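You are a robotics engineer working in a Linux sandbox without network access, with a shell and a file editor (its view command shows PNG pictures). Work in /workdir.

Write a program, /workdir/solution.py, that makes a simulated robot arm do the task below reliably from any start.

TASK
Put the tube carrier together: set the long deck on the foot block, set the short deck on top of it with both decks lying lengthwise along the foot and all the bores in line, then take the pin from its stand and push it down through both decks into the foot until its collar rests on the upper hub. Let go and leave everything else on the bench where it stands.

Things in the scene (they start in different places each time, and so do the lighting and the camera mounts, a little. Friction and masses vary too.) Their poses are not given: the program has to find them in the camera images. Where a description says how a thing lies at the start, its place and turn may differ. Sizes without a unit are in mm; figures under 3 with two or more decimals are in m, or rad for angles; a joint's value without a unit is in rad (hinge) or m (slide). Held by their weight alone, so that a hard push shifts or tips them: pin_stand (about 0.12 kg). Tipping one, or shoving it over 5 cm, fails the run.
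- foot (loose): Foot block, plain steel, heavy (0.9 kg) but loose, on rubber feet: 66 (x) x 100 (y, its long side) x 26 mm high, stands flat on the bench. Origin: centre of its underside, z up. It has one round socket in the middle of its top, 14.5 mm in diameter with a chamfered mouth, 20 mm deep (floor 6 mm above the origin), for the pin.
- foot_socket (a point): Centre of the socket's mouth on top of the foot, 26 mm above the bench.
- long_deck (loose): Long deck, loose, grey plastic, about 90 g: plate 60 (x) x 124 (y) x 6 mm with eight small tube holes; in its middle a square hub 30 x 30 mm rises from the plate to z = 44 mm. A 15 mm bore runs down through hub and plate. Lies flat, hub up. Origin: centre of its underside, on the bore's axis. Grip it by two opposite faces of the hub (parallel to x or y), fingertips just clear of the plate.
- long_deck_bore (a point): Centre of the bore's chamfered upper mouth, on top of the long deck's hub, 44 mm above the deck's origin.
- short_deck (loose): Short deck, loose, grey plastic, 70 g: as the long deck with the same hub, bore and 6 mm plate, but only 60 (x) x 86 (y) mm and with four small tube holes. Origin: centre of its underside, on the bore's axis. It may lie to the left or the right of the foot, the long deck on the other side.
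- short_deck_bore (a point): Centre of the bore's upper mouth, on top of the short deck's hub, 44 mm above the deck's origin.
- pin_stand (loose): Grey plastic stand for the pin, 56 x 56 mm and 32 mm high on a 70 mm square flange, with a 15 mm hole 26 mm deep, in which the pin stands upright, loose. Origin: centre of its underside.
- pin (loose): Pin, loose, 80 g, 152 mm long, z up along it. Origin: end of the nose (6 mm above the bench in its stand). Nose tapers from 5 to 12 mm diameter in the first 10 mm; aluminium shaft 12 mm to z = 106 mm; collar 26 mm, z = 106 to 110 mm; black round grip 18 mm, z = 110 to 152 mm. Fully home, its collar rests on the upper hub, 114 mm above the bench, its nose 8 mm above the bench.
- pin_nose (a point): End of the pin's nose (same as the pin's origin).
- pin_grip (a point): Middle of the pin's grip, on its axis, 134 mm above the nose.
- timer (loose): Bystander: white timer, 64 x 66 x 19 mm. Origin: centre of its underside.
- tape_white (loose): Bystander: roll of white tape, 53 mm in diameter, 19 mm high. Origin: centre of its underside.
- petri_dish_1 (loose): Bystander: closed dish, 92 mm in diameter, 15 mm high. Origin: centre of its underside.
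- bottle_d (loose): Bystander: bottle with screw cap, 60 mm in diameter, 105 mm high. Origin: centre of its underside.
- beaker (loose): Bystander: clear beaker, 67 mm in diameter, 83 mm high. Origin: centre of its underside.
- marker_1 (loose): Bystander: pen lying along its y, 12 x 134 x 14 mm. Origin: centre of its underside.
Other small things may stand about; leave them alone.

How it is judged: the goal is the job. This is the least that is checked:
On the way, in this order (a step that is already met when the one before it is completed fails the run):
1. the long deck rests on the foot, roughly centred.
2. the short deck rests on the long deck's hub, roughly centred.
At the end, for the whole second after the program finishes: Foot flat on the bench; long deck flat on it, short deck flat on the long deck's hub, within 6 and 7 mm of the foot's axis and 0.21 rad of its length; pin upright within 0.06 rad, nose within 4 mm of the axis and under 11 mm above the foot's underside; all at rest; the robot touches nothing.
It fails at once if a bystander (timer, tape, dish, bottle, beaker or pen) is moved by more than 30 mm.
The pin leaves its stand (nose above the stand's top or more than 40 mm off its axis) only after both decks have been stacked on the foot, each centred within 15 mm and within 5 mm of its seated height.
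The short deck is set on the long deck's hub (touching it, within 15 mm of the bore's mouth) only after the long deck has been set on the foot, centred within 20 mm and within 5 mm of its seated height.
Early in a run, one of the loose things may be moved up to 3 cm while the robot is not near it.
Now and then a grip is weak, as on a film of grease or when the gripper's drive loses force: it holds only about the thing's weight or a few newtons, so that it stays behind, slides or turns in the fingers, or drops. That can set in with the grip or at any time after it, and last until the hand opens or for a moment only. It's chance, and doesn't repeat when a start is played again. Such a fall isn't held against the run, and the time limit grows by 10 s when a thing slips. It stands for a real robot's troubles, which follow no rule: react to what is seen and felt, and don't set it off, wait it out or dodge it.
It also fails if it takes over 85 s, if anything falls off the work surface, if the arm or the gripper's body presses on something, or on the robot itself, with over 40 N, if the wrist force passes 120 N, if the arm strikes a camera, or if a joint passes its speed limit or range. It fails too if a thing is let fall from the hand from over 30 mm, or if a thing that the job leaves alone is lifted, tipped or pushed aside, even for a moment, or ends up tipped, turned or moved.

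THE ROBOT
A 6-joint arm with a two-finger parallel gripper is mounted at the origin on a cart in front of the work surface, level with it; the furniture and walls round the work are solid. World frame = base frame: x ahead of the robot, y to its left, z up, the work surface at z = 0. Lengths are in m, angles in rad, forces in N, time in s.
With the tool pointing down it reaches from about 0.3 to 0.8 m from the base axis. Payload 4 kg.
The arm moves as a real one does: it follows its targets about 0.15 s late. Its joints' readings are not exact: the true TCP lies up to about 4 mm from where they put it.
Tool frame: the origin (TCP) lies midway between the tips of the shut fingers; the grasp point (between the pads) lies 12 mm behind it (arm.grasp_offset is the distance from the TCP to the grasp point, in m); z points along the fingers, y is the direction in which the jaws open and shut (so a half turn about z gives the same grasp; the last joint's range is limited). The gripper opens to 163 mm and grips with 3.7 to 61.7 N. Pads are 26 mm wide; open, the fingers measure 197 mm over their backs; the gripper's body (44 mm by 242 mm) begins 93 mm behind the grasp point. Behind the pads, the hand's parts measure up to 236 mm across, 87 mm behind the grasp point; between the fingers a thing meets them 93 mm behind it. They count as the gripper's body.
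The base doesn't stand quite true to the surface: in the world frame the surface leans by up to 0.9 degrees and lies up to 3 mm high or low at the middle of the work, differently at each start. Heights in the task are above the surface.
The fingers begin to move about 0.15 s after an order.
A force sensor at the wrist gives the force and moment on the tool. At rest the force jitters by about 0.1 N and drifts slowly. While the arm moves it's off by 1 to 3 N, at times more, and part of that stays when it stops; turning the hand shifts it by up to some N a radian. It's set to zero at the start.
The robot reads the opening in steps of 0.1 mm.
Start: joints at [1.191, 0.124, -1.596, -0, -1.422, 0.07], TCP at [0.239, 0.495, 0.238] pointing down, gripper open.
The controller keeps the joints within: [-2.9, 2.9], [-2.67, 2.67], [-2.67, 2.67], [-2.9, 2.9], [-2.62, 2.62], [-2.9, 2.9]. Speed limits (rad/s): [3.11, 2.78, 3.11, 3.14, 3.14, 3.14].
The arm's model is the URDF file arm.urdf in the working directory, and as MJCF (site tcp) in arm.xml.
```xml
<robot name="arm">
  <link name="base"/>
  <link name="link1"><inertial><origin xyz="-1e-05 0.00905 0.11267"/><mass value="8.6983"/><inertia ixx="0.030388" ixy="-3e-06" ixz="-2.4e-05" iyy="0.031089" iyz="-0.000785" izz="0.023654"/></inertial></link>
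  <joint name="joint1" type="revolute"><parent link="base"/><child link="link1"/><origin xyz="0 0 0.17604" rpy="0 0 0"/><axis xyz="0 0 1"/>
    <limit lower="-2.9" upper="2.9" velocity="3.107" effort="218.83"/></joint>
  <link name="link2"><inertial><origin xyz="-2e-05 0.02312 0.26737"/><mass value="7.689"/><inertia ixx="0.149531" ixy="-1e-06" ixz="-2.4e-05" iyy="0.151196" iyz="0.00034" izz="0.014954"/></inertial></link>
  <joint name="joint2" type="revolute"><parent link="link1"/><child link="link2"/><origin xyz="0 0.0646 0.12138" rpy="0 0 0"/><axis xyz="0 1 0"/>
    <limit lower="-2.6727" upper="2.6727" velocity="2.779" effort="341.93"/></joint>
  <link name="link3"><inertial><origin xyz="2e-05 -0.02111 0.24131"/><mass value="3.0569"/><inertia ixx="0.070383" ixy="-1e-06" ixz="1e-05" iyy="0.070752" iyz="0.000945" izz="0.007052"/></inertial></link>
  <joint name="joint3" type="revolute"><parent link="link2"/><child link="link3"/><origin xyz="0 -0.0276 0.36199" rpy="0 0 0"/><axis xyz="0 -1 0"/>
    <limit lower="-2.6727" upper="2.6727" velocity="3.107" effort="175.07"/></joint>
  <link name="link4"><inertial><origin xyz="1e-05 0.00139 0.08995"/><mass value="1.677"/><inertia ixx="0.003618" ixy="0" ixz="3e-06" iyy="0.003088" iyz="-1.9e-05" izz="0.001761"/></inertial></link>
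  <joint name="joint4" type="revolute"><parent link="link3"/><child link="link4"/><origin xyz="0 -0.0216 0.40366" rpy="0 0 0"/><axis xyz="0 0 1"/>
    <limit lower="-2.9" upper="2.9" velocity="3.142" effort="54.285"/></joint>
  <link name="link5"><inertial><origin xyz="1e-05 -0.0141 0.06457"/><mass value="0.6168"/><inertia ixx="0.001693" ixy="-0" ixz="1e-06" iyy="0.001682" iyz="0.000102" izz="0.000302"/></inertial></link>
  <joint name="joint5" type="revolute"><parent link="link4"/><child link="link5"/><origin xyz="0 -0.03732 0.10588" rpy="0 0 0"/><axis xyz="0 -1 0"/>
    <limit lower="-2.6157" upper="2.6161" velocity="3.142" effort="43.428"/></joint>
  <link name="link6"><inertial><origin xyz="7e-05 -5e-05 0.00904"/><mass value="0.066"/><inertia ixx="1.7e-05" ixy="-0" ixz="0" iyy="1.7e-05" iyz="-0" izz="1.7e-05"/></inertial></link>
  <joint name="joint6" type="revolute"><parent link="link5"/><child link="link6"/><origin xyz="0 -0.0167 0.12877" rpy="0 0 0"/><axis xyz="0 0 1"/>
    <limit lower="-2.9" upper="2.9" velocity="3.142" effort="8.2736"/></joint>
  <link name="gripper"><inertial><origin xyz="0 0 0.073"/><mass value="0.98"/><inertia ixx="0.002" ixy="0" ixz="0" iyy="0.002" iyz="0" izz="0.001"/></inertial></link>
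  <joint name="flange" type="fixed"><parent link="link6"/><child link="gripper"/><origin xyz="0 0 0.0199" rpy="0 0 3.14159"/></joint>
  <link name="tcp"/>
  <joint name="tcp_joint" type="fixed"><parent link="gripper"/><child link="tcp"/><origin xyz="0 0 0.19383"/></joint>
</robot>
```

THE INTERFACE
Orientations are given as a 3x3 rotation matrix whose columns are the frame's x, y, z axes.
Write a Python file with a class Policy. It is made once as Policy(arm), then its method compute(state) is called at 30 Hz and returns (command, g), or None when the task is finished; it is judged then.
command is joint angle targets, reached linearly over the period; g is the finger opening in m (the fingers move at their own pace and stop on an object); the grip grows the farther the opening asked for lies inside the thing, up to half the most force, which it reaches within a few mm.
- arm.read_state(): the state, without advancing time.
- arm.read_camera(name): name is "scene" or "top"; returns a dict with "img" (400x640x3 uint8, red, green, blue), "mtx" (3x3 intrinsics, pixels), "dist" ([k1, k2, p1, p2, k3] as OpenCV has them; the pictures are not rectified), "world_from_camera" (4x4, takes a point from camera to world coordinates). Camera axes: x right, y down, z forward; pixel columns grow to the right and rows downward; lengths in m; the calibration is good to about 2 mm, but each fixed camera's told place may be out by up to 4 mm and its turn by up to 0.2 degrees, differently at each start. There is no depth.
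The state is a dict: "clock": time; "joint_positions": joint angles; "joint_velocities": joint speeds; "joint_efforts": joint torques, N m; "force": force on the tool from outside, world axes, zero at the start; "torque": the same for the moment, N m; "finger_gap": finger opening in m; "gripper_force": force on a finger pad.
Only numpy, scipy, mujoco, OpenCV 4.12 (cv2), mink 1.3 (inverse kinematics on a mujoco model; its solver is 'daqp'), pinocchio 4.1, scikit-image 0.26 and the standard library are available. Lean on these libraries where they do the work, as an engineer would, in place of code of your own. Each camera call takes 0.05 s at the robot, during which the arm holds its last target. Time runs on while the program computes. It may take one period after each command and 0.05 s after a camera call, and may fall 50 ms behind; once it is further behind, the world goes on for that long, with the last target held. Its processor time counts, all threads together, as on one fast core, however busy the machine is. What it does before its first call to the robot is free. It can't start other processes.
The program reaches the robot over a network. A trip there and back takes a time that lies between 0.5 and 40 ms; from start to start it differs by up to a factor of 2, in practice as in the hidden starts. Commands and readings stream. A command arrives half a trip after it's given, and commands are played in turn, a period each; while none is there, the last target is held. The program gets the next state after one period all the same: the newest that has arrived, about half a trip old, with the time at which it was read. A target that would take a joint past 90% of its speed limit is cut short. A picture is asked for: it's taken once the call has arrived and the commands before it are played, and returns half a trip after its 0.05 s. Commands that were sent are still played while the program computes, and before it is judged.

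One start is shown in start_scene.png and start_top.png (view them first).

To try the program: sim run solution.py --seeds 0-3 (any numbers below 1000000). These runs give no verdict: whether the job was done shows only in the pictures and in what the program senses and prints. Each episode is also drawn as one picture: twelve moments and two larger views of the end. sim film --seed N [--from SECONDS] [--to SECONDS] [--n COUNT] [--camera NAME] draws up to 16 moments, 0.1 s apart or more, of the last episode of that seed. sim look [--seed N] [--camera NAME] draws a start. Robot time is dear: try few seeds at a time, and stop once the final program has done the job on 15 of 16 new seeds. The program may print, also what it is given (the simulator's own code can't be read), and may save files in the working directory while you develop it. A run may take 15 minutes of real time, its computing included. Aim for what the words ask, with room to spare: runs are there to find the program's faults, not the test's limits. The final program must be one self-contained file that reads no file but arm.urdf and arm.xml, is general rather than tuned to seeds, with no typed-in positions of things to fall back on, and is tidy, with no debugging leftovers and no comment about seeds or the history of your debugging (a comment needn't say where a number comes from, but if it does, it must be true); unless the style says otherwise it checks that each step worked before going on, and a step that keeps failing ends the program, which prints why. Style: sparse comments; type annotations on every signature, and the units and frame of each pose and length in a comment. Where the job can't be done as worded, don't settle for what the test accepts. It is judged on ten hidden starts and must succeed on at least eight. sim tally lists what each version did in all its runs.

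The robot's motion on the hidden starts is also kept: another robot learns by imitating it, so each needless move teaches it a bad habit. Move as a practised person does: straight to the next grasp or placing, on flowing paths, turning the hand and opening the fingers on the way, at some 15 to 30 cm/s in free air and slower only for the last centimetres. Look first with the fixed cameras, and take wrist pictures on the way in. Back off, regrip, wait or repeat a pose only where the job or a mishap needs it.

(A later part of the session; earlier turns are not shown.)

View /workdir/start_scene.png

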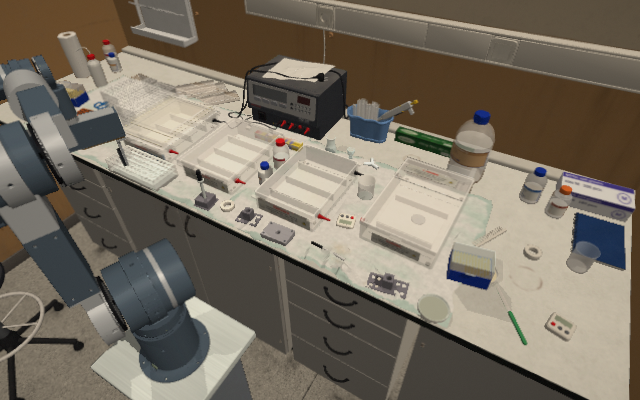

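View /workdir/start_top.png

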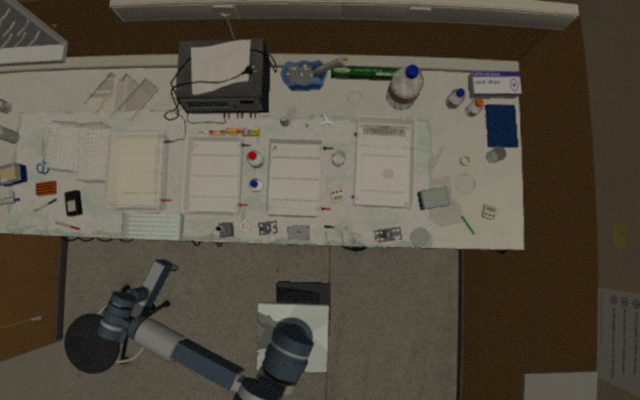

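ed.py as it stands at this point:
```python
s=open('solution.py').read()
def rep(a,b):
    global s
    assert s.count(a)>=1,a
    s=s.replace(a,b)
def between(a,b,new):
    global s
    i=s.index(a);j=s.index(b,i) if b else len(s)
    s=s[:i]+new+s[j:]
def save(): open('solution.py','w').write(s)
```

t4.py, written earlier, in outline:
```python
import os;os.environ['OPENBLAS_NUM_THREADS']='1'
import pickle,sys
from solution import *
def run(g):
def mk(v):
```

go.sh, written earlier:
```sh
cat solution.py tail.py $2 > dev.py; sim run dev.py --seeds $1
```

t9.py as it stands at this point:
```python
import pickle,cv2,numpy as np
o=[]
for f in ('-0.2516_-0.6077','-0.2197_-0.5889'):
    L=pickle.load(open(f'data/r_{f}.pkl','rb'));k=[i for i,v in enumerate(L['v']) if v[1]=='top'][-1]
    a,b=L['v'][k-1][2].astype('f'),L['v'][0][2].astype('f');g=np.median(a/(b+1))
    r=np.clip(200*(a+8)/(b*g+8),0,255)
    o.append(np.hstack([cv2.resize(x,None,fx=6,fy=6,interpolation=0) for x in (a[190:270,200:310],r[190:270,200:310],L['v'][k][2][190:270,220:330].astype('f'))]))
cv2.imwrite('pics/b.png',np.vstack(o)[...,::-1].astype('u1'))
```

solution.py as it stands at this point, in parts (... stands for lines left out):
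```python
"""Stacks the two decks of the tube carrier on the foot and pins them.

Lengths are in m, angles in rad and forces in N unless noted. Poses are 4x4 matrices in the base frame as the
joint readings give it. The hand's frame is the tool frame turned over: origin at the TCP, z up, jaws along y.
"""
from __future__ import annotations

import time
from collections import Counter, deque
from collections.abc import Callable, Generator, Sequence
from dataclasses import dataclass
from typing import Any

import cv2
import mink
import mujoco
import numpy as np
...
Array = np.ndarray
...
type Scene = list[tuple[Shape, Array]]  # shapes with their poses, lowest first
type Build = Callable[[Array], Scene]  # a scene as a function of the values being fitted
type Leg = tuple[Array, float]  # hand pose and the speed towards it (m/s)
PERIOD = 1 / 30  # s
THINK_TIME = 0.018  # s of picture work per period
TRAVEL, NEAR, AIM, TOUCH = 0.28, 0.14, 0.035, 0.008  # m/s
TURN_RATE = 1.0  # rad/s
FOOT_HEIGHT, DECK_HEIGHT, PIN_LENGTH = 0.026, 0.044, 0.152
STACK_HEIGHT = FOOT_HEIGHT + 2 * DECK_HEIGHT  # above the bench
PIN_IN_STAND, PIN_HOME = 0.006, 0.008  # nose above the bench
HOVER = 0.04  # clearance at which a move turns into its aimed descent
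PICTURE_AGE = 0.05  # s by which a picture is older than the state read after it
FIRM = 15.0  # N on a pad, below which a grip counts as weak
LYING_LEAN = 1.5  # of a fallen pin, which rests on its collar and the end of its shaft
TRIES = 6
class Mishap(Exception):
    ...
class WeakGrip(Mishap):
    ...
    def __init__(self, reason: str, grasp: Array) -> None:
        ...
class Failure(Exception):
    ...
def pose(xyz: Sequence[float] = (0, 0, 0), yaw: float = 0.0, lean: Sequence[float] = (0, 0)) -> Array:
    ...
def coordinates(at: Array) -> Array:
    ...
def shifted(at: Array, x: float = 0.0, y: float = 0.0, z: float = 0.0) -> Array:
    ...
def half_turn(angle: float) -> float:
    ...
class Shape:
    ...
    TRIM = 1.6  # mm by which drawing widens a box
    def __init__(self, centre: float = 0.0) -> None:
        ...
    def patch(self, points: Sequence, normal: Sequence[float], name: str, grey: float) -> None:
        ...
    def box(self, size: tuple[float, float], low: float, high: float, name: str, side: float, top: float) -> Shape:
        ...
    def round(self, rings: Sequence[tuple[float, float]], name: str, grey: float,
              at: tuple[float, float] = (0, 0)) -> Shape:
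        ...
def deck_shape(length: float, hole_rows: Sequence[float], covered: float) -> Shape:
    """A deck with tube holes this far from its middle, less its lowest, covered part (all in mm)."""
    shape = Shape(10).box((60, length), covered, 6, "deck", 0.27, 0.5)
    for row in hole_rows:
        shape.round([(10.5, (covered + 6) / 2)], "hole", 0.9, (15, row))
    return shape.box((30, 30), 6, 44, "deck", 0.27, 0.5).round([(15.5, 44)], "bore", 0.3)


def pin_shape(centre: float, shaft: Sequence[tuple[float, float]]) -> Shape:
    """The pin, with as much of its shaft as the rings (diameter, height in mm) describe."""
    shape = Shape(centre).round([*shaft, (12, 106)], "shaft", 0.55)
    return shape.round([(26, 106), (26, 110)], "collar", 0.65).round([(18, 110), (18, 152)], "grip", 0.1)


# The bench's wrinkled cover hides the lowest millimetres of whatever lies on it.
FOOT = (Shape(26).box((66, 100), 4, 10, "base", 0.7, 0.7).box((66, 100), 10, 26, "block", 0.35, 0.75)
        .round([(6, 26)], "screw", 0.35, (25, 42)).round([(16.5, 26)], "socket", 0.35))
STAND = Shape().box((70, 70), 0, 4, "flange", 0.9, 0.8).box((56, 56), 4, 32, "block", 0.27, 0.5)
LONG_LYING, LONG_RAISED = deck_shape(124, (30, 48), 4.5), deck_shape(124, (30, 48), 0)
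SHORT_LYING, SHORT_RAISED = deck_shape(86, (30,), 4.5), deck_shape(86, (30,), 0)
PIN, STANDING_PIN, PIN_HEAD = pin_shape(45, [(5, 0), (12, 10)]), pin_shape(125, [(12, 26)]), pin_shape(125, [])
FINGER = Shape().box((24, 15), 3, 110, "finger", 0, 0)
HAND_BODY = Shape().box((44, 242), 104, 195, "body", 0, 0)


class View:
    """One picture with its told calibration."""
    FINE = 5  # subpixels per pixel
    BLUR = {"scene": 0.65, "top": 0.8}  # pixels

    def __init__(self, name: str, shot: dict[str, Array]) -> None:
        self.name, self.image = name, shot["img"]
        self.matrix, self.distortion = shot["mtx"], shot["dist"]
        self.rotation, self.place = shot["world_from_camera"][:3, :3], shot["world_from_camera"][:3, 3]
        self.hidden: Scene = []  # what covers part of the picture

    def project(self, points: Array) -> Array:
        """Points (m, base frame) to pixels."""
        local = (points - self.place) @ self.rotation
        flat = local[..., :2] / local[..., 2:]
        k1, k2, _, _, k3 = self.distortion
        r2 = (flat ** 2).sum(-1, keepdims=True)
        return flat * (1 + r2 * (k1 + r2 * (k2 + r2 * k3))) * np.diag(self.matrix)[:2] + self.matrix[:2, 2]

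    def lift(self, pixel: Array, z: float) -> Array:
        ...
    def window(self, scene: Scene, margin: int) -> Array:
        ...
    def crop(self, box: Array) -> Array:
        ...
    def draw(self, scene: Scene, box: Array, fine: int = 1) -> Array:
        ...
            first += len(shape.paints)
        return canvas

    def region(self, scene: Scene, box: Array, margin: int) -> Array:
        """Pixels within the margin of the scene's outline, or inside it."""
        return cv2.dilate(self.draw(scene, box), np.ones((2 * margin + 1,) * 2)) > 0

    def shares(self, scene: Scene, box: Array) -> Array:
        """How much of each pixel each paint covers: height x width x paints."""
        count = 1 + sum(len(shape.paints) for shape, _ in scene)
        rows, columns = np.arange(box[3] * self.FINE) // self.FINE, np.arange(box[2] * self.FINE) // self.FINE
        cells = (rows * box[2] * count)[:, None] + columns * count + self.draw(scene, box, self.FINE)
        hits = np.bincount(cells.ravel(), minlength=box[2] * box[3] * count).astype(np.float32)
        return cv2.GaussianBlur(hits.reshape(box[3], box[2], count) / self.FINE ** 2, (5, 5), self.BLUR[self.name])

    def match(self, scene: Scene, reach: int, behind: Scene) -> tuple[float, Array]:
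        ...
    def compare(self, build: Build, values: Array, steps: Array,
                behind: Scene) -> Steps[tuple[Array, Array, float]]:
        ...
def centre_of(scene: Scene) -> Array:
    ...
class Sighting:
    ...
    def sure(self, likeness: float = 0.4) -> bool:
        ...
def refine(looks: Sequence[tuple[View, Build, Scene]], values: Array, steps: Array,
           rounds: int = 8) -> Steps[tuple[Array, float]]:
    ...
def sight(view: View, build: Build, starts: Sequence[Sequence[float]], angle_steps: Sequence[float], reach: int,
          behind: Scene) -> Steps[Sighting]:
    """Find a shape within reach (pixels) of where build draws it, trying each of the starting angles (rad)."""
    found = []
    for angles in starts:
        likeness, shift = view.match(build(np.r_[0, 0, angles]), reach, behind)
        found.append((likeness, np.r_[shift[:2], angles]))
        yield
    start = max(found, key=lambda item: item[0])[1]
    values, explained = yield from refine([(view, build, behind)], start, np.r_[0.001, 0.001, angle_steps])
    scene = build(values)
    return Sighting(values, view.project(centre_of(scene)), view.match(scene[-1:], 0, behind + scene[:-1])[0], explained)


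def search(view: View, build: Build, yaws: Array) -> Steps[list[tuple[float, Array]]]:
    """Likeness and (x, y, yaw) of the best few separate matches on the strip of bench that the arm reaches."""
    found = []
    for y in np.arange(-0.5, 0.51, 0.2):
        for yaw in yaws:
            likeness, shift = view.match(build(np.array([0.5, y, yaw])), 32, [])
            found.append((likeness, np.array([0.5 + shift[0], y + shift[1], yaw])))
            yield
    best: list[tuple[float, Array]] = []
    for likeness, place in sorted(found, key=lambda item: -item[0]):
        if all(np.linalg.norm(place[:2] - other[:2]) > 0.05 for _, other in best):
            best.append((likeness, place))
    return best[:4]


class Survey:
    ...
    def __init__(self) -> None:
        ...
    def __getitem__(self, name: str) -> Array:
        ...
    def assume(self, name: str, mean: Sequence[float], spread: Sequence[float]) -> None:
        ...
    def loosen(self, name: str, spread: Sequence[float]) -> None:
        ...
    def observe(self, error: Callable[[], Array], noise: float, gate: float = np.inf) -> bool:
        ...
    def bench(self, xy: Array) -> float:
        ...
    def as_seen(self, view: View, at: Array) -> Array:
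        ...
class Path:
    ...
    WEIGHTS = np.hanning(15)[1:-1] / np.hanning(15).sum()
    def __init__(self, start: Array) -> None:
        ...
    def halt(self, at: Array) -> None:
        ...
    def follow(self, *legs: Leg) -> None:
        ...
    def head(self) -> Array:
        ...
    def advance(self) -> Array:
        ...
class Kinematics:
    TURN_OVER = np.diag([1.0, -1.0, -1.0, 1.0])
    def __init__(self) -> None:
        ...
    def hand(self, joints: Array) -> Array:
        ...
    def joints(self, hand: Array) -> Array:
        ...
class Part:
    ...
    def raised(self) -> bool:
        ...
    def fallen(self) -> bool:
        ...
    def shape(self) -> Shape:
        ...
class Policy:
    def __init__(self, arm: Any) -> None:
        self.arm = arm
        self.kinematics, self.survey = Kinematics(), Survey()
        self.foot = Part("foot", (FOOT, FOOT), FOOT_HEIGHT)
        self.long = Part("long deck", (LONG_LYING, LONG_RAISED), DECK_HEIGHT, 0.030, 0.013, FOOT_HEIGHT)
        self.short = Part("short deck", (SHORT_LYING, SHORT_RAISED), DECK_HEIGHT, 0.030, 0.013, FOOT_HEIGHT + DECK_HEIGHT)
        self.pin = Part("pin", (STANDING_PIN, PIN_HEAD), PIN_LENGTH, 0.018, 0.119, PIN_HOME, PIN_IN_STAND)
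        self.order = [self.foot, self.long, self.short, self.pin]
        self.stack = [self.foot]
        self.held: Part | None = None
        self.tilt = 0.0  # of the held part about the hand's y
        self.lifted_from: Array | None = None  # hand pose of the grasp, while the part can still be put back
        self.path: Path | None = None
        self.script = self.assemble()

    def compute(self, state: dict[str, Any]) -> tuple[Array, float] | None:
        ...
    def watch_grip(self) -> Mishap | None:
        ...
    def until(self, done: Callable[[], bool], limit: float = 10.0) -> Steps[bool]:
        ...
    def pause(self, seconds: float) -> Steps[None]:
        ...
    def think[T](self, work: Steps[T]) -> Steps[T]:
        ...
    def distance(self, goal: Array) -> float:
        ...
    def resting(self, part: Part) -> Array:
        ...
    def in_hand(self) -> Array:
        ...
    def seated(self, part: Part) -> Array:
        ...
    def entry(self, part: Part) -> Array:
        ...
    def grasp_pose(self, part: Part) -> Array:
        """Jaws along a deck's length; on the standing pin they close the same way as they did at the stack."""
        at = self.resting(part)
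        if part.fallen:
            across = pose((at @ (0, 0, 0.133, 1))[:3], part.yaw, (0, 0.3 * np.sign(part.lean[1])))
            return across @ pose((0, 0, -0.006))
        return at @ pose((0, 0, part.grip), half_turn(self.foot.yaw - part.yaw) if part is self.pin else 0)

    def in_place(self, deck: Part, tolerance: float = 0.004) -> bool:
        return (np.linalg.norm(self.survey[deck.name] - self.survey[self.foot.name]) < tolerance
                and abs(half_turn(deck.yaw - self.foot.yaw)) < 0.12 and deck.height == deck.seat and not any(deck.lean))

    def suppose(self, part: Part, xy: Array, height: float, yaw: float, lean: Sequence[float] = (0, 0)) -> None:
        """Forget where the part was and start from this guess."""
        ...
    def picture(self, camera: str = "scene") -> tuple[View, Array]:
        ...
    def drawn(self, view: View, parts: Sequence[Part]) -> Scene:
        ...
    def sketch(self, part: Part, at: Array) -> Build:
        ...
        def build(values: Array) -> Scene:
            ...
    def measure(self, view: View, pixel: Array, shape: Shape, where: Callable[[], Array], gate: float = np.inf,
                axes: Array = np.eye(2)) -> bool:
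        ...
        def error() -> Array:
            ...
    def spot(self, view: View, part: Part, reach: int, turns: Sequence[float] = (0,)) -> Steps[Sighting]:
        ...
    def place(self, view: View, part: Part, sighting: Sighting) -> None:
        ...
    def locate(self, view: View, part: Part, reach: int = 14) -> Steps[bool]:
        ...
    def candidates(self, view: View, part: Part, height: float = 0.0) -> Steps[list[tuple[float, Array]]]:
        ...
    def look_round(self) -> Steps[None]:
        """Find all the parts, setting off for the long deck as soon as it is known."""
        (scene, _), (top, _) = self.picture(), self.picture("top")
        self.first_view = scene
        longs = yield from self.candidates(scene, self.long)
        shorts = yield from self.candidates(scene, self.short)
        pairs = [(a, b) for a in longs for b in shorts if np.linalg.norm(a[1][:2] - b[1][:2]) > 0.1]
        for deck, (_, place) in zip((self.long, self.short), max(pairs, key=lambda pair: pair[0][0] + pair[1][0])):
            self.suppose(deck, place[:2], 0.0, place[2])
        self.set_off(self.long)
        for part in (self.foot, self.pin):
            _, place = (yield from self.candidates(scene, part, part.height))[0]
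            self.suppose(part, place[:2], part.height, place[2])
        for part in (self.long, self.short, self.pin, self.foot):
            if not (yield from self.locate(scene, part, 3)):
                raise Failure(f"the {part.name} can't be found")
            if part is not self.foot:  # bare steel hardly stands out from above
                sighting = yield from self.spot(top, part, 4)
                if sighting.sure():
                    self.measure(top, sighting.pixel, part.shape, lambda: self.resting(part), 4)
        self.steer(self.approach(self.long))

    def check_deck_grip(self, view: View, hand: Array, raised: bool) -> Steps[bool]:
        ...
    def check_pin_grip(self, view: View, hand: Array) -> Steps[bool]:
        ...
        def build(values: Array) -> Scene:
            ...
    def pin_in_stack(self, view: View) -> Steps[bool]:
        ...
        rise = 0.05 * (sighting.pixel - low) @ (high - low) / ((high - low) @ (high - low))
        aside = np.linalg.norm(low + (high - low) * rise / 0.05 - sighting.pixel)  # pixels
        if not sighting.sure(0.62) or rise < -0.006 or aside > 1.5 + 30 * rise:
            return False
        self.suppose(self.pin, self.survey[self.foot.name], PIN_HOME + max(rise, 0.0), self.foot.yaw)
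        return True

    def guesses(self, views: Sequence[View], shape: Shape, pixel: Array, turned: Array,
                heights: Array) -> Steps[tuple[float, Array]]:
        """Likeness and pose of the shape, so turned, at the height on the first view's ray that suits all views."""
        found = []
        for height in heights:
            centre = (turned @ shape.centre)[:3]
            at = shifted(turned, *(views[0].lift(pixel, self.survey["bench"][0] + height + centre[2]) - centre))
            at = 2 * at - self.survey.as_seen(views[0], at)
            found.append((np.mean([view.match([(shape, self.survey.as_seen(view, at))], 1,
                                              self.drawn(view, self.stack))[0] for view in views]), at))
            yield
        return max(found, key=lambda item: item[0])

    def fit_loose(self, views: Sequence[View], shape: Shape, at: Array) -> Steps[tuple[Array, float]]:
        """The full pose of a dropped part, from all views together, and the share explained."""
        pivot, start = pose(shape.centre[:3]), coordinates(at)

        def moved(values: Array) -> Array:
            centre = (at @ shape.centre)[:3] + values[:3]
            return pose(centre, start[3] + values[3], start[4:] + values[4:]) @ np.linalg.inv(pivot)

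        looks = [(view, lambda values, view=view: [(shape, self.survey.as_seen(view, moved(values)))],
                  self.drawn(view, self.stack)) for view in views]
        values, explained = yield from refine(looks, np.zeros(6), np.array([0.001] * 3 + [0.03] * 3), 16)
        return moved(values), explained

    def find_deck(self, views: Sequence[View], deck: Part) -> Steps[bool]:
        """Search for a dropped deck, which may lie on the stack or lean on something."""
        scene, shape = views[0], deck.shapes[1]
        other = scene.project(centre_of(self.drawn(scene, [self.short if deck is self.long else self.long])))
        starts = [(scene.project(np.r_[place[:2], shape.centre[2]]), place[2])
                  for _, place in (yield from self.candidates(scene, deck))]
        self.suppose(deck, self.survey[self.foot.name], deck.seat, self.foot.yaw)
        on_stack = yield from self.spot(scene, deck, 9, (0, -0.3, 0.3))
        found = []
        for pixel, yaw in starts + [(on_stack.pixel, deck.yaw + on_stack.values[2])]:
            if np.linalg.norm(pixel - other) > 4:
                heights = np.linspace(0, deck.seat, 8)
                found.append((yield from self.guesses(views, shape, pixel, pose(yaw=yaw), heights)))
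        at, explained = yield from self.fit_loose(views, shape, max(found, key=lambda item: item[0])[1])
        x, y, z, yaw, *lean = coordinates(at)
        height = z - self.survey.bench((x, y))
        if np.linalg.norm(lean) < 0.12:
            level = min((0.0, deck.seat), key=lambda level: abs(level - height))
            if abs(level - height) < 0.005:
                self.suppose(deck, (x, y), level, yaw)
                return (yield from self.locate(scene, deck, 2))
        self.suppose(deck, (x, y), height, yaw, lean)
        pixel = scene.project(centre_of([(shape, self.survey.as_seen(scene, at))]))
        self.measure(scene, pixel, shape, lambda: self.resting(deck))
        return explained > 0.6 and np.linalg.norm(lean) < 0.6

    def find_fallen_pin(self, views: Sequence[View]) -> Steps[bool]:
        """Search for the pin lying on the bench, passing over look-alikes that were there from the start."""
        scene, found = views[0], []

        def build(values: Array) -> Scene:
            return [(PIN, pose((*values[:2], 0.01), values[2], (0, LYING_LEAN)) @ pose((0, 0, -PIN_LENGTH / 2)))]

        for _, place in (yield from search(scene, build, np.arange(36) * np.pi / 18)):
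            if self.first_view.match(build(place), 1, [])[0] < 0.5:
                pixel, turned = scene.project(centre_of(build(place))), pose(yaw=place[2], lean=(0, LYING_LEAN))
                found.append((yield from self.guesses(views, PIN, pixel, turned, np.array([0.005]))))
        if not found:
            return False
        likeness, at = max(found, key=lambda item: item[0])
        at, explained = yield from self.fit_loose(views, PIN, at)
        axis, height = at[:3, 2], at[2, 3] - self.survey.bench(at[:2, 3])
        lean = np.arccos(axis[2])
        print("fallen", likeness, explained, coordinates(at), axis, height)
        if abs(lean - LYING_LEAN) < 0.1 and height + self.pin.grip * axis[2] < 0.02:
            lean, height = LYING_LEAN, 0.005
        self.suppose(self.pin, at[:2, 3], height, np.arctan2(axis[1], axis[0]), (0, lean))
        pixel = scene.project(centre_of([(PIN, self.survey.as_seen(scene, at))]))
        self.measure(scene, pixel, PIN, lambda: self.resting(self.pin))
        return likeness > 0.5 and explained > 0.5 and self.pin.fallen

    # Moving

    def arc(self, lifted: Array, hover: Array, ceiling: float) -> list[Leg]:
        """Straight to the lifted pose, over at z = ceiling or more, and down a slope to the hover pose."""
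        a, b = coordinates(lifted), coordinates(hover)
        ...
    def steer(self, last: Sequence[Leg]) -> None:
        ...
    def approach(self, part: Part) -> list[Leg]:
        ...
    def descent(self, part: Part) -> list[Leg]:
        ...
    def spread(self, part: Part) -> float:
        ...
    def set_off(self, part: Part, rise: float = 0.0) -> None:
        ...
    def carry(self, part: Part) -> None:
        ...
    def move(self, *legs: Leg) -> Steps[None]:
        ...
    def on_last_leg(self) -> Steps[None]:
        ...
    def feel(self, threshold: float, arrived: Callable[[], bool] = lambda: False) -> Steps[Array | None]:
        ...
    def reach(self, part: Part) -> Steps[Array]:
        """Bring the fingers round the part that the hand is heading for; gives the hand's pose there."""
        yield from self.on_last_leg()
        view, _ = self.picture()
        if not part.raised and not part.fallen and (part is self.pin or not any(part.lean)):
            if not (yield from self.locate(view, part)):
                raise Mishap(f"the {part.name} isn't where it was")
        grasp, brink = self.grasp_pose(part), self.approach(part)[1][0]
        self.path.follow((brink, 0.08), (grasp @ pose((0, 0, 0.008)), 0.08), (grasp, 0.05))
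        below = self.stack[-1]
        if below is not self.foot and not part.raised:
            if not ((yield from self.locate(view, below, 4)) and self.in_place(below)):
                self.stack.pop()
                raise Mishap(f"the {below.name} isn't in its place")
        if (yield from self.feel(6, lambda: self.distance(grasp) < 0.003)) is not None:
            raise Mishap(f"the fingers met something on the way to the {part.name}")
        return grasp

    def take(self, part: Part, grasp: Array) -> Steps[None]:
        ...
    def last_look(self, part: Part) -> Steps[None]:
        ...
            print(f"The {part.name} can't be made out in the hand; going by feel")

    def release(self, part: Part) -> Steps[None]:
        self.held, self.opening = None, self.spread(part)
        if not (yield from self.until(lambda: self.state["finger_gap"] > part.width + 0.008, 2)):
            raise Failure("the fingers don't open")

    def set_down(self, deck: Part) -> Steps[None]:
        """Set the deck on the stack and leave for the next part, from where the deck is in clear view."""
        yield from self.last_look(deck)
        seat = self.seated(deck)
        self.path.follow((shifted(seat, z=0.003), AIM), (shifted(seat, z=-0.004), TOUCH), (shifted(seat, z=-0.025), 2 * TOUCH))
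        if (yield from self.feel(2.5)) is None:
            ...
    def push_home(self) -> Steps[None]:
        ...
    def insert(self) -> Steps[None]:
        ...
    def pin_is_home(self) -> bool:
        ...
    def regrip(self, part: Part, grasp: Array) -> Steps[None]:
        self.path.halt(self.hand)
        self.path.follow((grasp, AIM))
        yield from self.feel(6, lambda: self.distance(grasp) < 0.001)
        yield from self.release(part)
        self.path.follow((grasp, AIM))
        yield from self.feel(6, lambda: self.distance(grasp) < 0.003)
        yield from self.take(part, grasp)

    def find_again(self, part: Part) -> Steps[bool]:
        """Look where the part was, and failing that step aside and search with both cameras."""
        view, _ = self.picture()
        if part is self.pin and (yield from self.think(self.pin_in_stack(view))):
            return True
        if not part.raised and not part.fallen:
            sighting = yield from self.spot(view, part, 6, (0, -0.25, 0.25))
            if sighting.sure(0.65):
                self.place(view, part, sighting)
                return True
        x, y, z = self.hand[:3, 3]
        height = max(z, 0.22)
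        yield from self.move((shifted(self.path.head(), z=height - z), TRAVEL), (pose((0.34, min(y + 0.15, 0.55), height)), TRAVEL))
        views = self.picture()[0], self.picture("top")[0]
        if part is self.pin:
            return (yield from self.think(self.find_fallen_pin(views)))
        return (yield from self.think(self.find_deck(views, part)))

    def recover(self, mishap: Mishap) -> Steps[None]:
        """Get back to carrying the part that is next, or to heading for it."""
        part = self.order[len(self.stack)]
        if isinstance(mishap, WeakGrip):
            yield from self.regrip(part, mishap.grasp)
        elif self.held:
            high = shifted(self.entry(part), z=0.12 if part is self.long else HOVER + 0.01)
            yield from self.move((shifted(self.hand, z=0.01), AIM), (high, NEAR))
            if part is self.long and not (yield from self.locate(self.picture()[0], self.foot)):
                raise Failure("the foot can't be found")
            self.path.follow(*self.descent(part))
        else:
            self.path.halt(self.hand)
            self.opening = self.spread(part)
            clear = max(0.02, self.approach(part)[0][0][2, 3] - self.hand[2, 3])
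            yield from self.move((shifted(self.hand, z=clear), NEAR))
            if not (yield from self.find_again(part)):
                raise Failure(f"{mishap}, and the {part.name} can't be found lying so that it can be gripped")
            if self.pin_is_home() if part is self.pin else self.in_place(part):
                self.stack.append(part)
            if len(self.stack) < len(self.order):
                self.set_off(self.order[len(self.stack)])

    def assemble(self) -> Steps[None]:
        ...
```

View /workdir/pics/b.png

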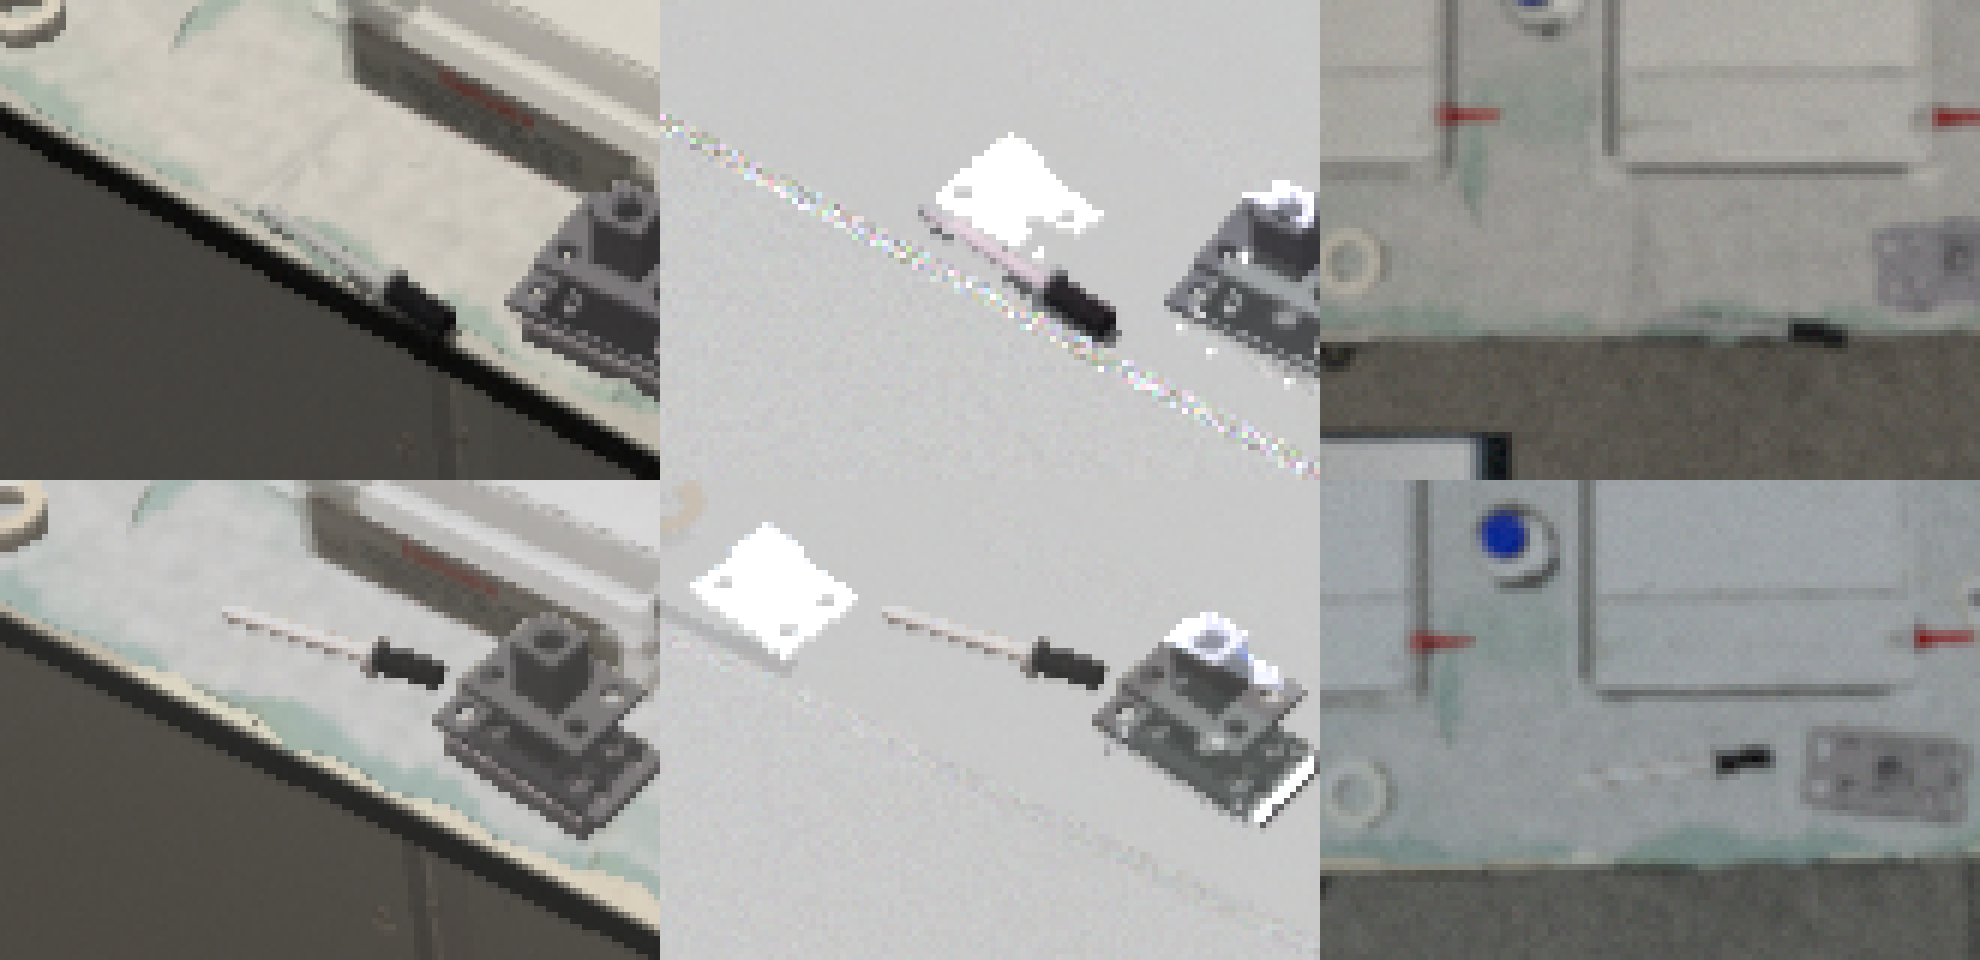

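```bash
cd /workdir; python - <<'E'
from ed import *
rep('import time\n','import copy\nimport time\n')
rep('''    def project(self''','''    def darkened_since(self, earlier: View) -> View:
        """The same view with only that left in it which has come since and is darker than what it covers."""
        ratio = (self.image + np.float32(15)) / (earlier.image + np.float32(15))
        view = copy.copy(self)
        view.image = 200 * np.minimum(ratio / np.median(ratio[::8, ::8]), 1)
        return view

    def project(self''')
rep('''def pin_shape(centre: float, shaft: Sequence[tuple[float, float]]) -> Shape:''','''def pin_shape(centre: float, shaft: Sequence[tuple[float, float]], grey: float = 0.55) -> Shape:''')
rep('"shaft", 0.55)','"shaft", grey)')
between('PIN, STANDING_PIN, PIN_HEAD =','FINGER =','''PIN, FALLEN_PIN = pin_shape(45, [(5, 0), (12, 10)]), pin_shape(125, [(5, 0), (12, 10)], 0.8)
STANDING_PIN, PIN_HEAD = pin_shape(125, [(12, 26)]), pin_shape(125, [])
''')
rep("self.first_view = scene","self.earlier.update(scene=scene, top=top)")
rep('''        self.held: Part | None = None
''','''        self.earlier: dict[str, View] = {}  # by camera, from while the pin was in its stand
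        self.held: Part | None = None
''')
between('    def find_fallen_pin','    # Moving','''    def find_fallen_pin(self, views: Sequence[View]) -> Steps[bool]:
        """Search for the pin lying on the bench, among what wasn't there before it fell."""
        views = [view.darkened_since(self.earlier[view.name]) for view in views]
        scene, shape, fits = views[0], FALLEN_PIN, []

        def build(values: Array) -> Scene:
            return [(shape, pose((*values[:2], 0.014), values[2], (0, LYING_LEAN)) @ pose(-shape.centre[:3]))]

        found = []
        for _, place in (yield from search(scene, build, np.arange(30) * np.pi / 15)):
            pixel, turned = scene.project(centre_of(build(place))), pose(yaw=place[2], lean=(0, LYING_LEAN))
            found.append((yield from self.guesses(views, shape, pixel, turned, np.array([0.005, 0.015, 0.025]), [])))
        likeness, at = max(found, key=lambda item: item[0])
        at, explained = yield from self.fit_loose(views, shape, at, [])
        axis, height = at[:3, 2], at[2, 3] - self.survey.bench(at[:2, 3])
        lean = np.arccos(axis[2])
        print("fallen", [(round(f[0],2), coordinates(f[1])) for f in found], explained, coordinates(at), axis, height)
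        if abs(lean - LYING_LEAN) < 0.15 and height + self.pin.grip * axis[2] < 0.02:
            lean, height = LYING_LEAN, 0.005
        self.suppose(self.pin, at[:2, 3], height, np.arctan2(axis[1], axis[0]), (0, lean))
        pixel = scene.project(centre_of([(shape, self.survey.as_seen(scene, at))]))
        self.measure(scene, pixel, shape, lambda: self.resting(self.pin))
        return likeness > 0.55 and explained > 0.4 and self.pin.fallen

''')
rep("scene, shape, fits = views[0], FALLEN_PIN, []","scene, shape, found = views[0], FALLEN_PIN, []");rep('''        found = []
        for _, place in (yield from search(scene, build''','''        for _, place in (yield from search(scene, build''')
rep('''                heights: Array) -> Steps[tuple[float, Array]]:''','''                heights: Array, behind: Sequence[Part]) -> Steps[tuple[float, Array]]:''')
rep("self.drawn(view, self.stack))[0] for view in views]","self.drawn(view, behind))[0] for view in views]")
rep("shape: Shape, at: Array) -> Steps[tuple[Array, float]]:","shape: Shape, at: Array,\n                  behind: Sequence[Part]) -> Steps[tuple[Array, float]]:")
rep("self.drawn(view, self.stack)) for view in views]","self.drawn(view, behind)) for view in views]")
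rep("pose(yaw=yaw), heights)))","pose(yaw=yaw), heights, self.stack)))")
rep("max(found, key=lambda item: item[0])[1])\n        x, y","max(found, key=lambda item: item[0])[1], self.stack)\n        x, y")
rep("def guesses","def best_height");rep("self.guesses","self.best_height")
rep("deck: Part, tolerance: float = 0.004)","deck: Part)");rep("< tolerance","< 0.004")
between('''        view, _ = self.picture()
        if not part.raised and not part.fallen and (''','''        if (yield from self.feel(6, lambda: self.distance(grasp) < 0.003)) is not None''','''        upright = not part.raised and not part.fallen and (part is self.pin or not any(part.lean))
        if upright:  # otherwise it has just been found after a fall
            view = self.earlier["scene"] = self.picture()[0]
            if not (yield from self.locate(view, part)):
                raise Mishap(f"the {part.name} isn't where it was")
        grasp, brink = self.grasp_pose(part), self.approach(part)[1][0]
        self.path.follow((brink, 0.08), (grasp @ pose((0, 0, 0.008)), 0.08), (grasp, 0.05))
        below = self.stack[-1]
        if upright and below is not self.foot:
            if not ((yield from self.locate(view, below, 4)) and self.in_place(below)):
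                self.stack.pop()
                raise Mishap(f"the {below.name} isn't in its place")
''')
between('''            self.path.halt(self.hand)
            self.opening''','''            if not (yield from self.find_again''','''            if self.path.lead[2] < self.hand[2, 3] - 0.005:  # going down
                self.path.halt(self.hand)
            self.opening, start = self.spread(part), self.path.head()
            clear = max(0.02, self.approach(part)[0][0][2, 3] - start[2, 3])
            yield from self.move((shifted(start, z=clear), NEAR))
''')
save()
E
cat > t10.py <<'E'
from t4 import *
for f in ('-0.2516_-0.6077','-0.2197_-0.5889'):
    L=pickle.load(open(f'data/r_{f}.pkl','rb'));V=L['v'];k=[i for i,v in enumerate(V) if v[1]=='top'][-1]
    P=Policy(None);P.began=1e9;P.picture=lambda c='scene':(mk(V[c=='top']),None);P.path=Path(pose((.24,.5,.24)));run(P.look_round())
    P.earlier['scene']=mk(V[k-3]);vs=[mk(V[k-1]),mk(V[k])]
    t=time.process_time();print(run(P.find_fallen_pin(vs)),coordinates(P.grasp_pose(P.pin))*1000,time.process_time()-t)
E
python t10.py
```

```text
fallen [(np.float64(0.91), array([ 0.41, -0.16,  0.01,  1.47,  0.  ,  1.5 ])), (np.float64(0.44), array([0.53, 0.45, 0.03, 1.05, 0.  , 1.5 ])), (np.float64(0.43), array([ 0.45,  0.65,  0.03, -0.21,  0.  ,  1.5 ])), (np.float64(0.37), array([ 0.58,  0.82,  0.01, -1.26,  0.  ,  1.5 ]))] 0.7397099070814084 [ 0.41 -0.16  0.02  1.33 -0.21  1.59] [ 0.11  0.99 -0.03] 0.01663862622576696
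True [ 420.26  -26.7     8.4  1460.53    0.    300.  ] 0.994960184
fallen [(np.float64(0.92), array([ 0.48,  0.15,  0.  , -1.47,  0.  ,  1.5 ])), (np.float64(0.51), array([ 0.59,  0.35,  0.  , -2.72,  0.  ,  1.5 ])), (np.float64(0.39), array([0.53, 0.48, 0.02, 1.47, 0.  , 1.5 ])), (np.float64(0.63), array([0.4 , 0.06, 0.  , 1.47, 0.  , 1.5 ]))] 0.7614089692736742 [ 0.48  0.15 -0.   -1.56 -0.12  1.42] [ 0.09 -0.98  0.14] -0.002374315352660376
True [  493.91    18.95     8.8  -1475.39     0.     300.  ] 0.8884790980000004
```

```bash
cd /workdir; python - <<'E'
from ed import *
rep('''        at, explained = yield from self.fit_loose(views, shape, at, [])
''','''        flipped = at @ pose((0, 0, 0.13), lean=(np.pi, 0)) @ pose((0, 0, -0.13))
        at = min(at, flipped, key=lambda way: scene.brightness([(SHAFT, self.survey.as_seen(scene, way))]))
        at = pose(at[:3, 3], np.arctan2(at[1, 2], at[0, 2]), (0, np.arccos(at[2, 2])))
        at, explained = yield from self.fit_loose(views, shape, at, [])
''')
rep('''    def shares(self''','''    def brightness(self, scene: Scene) -> float:
        """Mean pixel value on and next to the scene."""
        box = self.window(scene, 2)
        return float(self.crop(box)[self.region(scene, box, 1)].mean())

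    def shares(self''')
rep('FINGER = ','SHAFT = Shape().round([(12, 20), (12, 90)], "shaft", 0.8)\nFINGER = ')
rep('''[(round(f[0],2), coordinates(f[1])) for f in found]''','likeness')
save()
E
python t10.py
(cat x2.py; echo "DROPS={'pin':lambda d,z,Z:Z>.19}") > x3.py
sh go.sh 5-6 x3.py | grep -v obs
```

```text
fallen 0.9069820046424866 0.7066734847857756 [ 0.44  0.1  -0.   -1.74 -0.05  1.47] [-0.13 -0.99  0.1 ] -0.0015282335348818753
True [ 419.59  -28.32    8.41 1435.04    0.   -300.  ] 0.8557968260000002
fallen 0.9167821109294891 0.7614089692736742 [ 0.48  0.15 -0.   -1.56 -0.12  1.42] [ 0.09 -0.98  0.14] -0.002374315352660376
True [  493.91    18.95     8.8  -1475.39     0.     300.  ] 0.7231066679999998
seed 5: ran (36.91 s)
  peaks (forces smoothed over 0.04 s; joint_speed as a share of its limit): {'wrist_N': 16.59, 'joint_speed': 0.29}
  printed:
    3.08 scene LONG_LYING [0.86 0.75 6.87] 0.90 0.80
    4.60 scene LONG_LYING [0.7  2.03] 0.84 0.77
    4.70 scene FOOT [ 18.57 -13.62  15.6 ] 0.86 0.75
    6.26 scene FOOT [-1.25  0.1  27.53] 0.79 0.76
    6.33 scene LONG_RAISED [0.82 0.49] 0.54 0.65
    10.53 scene SHORT_LYING [  1.46   0.25 -12.65] 0.90 0.80
    10.66 scene LONG_RAISED [-0.43 -1.2   0.05] 0.79 0.84
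       PLACE long deck [-0.67 -1.49] 0.000
    11.95 scene SHORT_LYING [-1.32 -0.97] 0.91 0.81
    14.38 scene SHORT_RAISED [-1.27  0.01] 0.65 0.76
    18.77 scene STANDING_PIN [  0.66   0.28  -8.88 -49.05  -6.86] 0.76 0.80
    18.94 scene SHORT_RAISED [-0.8  -0.98 -8.52] 0.44 0.77
       PLACE short deck [-0.41 -0.76] -0.009
    FORCED DROP pin 20.975 [0.49 0.39 0.19]
    Trying again: the pin slipped out of the hand
    22.27 scene PIN_HEAD [1.95 9.62] 0.10 0.51
    22.60 scene STANDING_PIN [-1.66 -1.45 12.83  0.    2.05] 0.44 0.74
    fallen 0.90586256980896 0.7555731011520431 [ 0.52  0.34  0.   -1.31  0.03  1.45] [ 0.24 -0.96  0.12] -0.0016219511876387448
    Trying again: the pin slipped out of the hand
    31.48 scene PIN_HEAD [1.9  9.77] 0.08 0.51
    fallen 0.5940068662166595 0.1636101947280949 [ 0.5   0.28  0.02 -0.78  0.06  1.56] [ 0.68 -0.73  0.01] 0.010920604183292356
    Stopped: the pin slipped out of the hand, and the pin can't be found lying so that it can be gripped
    weak at None
    END 35.6 bench [ 1.26  0.2  10.39]
    data/r_-0.2346_-0.5995.pkl
seed 6: ran (28.17 s)
  peaks (forces smoothed over 0.04 s; joint_speed as a share of its limit): {'wrist_N': 19.27, 'joint_speed': 0.3}
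  printed:
    3.17 scene LONG_LYING [-0.22  0.25 -5.35] 0.87 0.76
    4.60 scene LONG_LYING [0.72 4.84] 0.79 0.61
    4.70 scene FOOT [-0.01  0.    1.13] 0.80 0.82
    6.87 scene FOOT [5.22 2.47 6.74] 0.83 0.87
    6.93 scene LONG_RAISED [ 2.36 -0.43] 0.85 0.81
    10.80 scene SHORT_LYING [-0.35 -0.2   6.92] 0.93 0.83
    10.93 scene LONG_RAISED [-0.29 -1.39 -1.21] 0.87 0.91
       PLACE long deck [-0.07 -1.58] -0.001
    12.22 scene SHORT_LYING [ 1.8  -2.66] 0.92 0.85
    14.48 scene SHORT_RAISED [ 1.11 -1.22] 0.87 0.80
    19.74 scene STANDING_PIN [  0.34   0.39  -1.68  75.82 -15.06] 0.81 0.83
    19.84 scene SHORT_RAISED [-0.27 -0.18  8.59] 0.86 0.88
       PLACE short deck [-0.08 -0.22] 0.009
    FORCED DROP pin 21.9083 [0.5  0.41 0.19]
    Trying again: the pin slipped out of the hand
    23.24 scene PIN_HEAD [-0.37  5.43] 0.37 0.20
    23.51 scene STANDING_PIN [ -0.89  -1.6  -26.52  74.67 145.47] 0.03 0.73
    fallen 0.5072326958179474 0.18418772498072622 [ 0.36  0.45  0.01 -0.47  0.05  1.59] [ 0.88 -0.47 -0.02] 0.009709758193418407
    Stopped: the pin slipped out of the hand, and the pin can't be found lying so that it can be gripped
    weak at None
    END 26.9 bench [ 3.48 -0.84  3.06]
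    data/r_-0.2120_-0.5891.pkl
seed 5 drawn, picture: /workdir/pics/film_20_5.png
seed 6 drawn, picture: /workdir/pics/film_20_6.png
2 run
```

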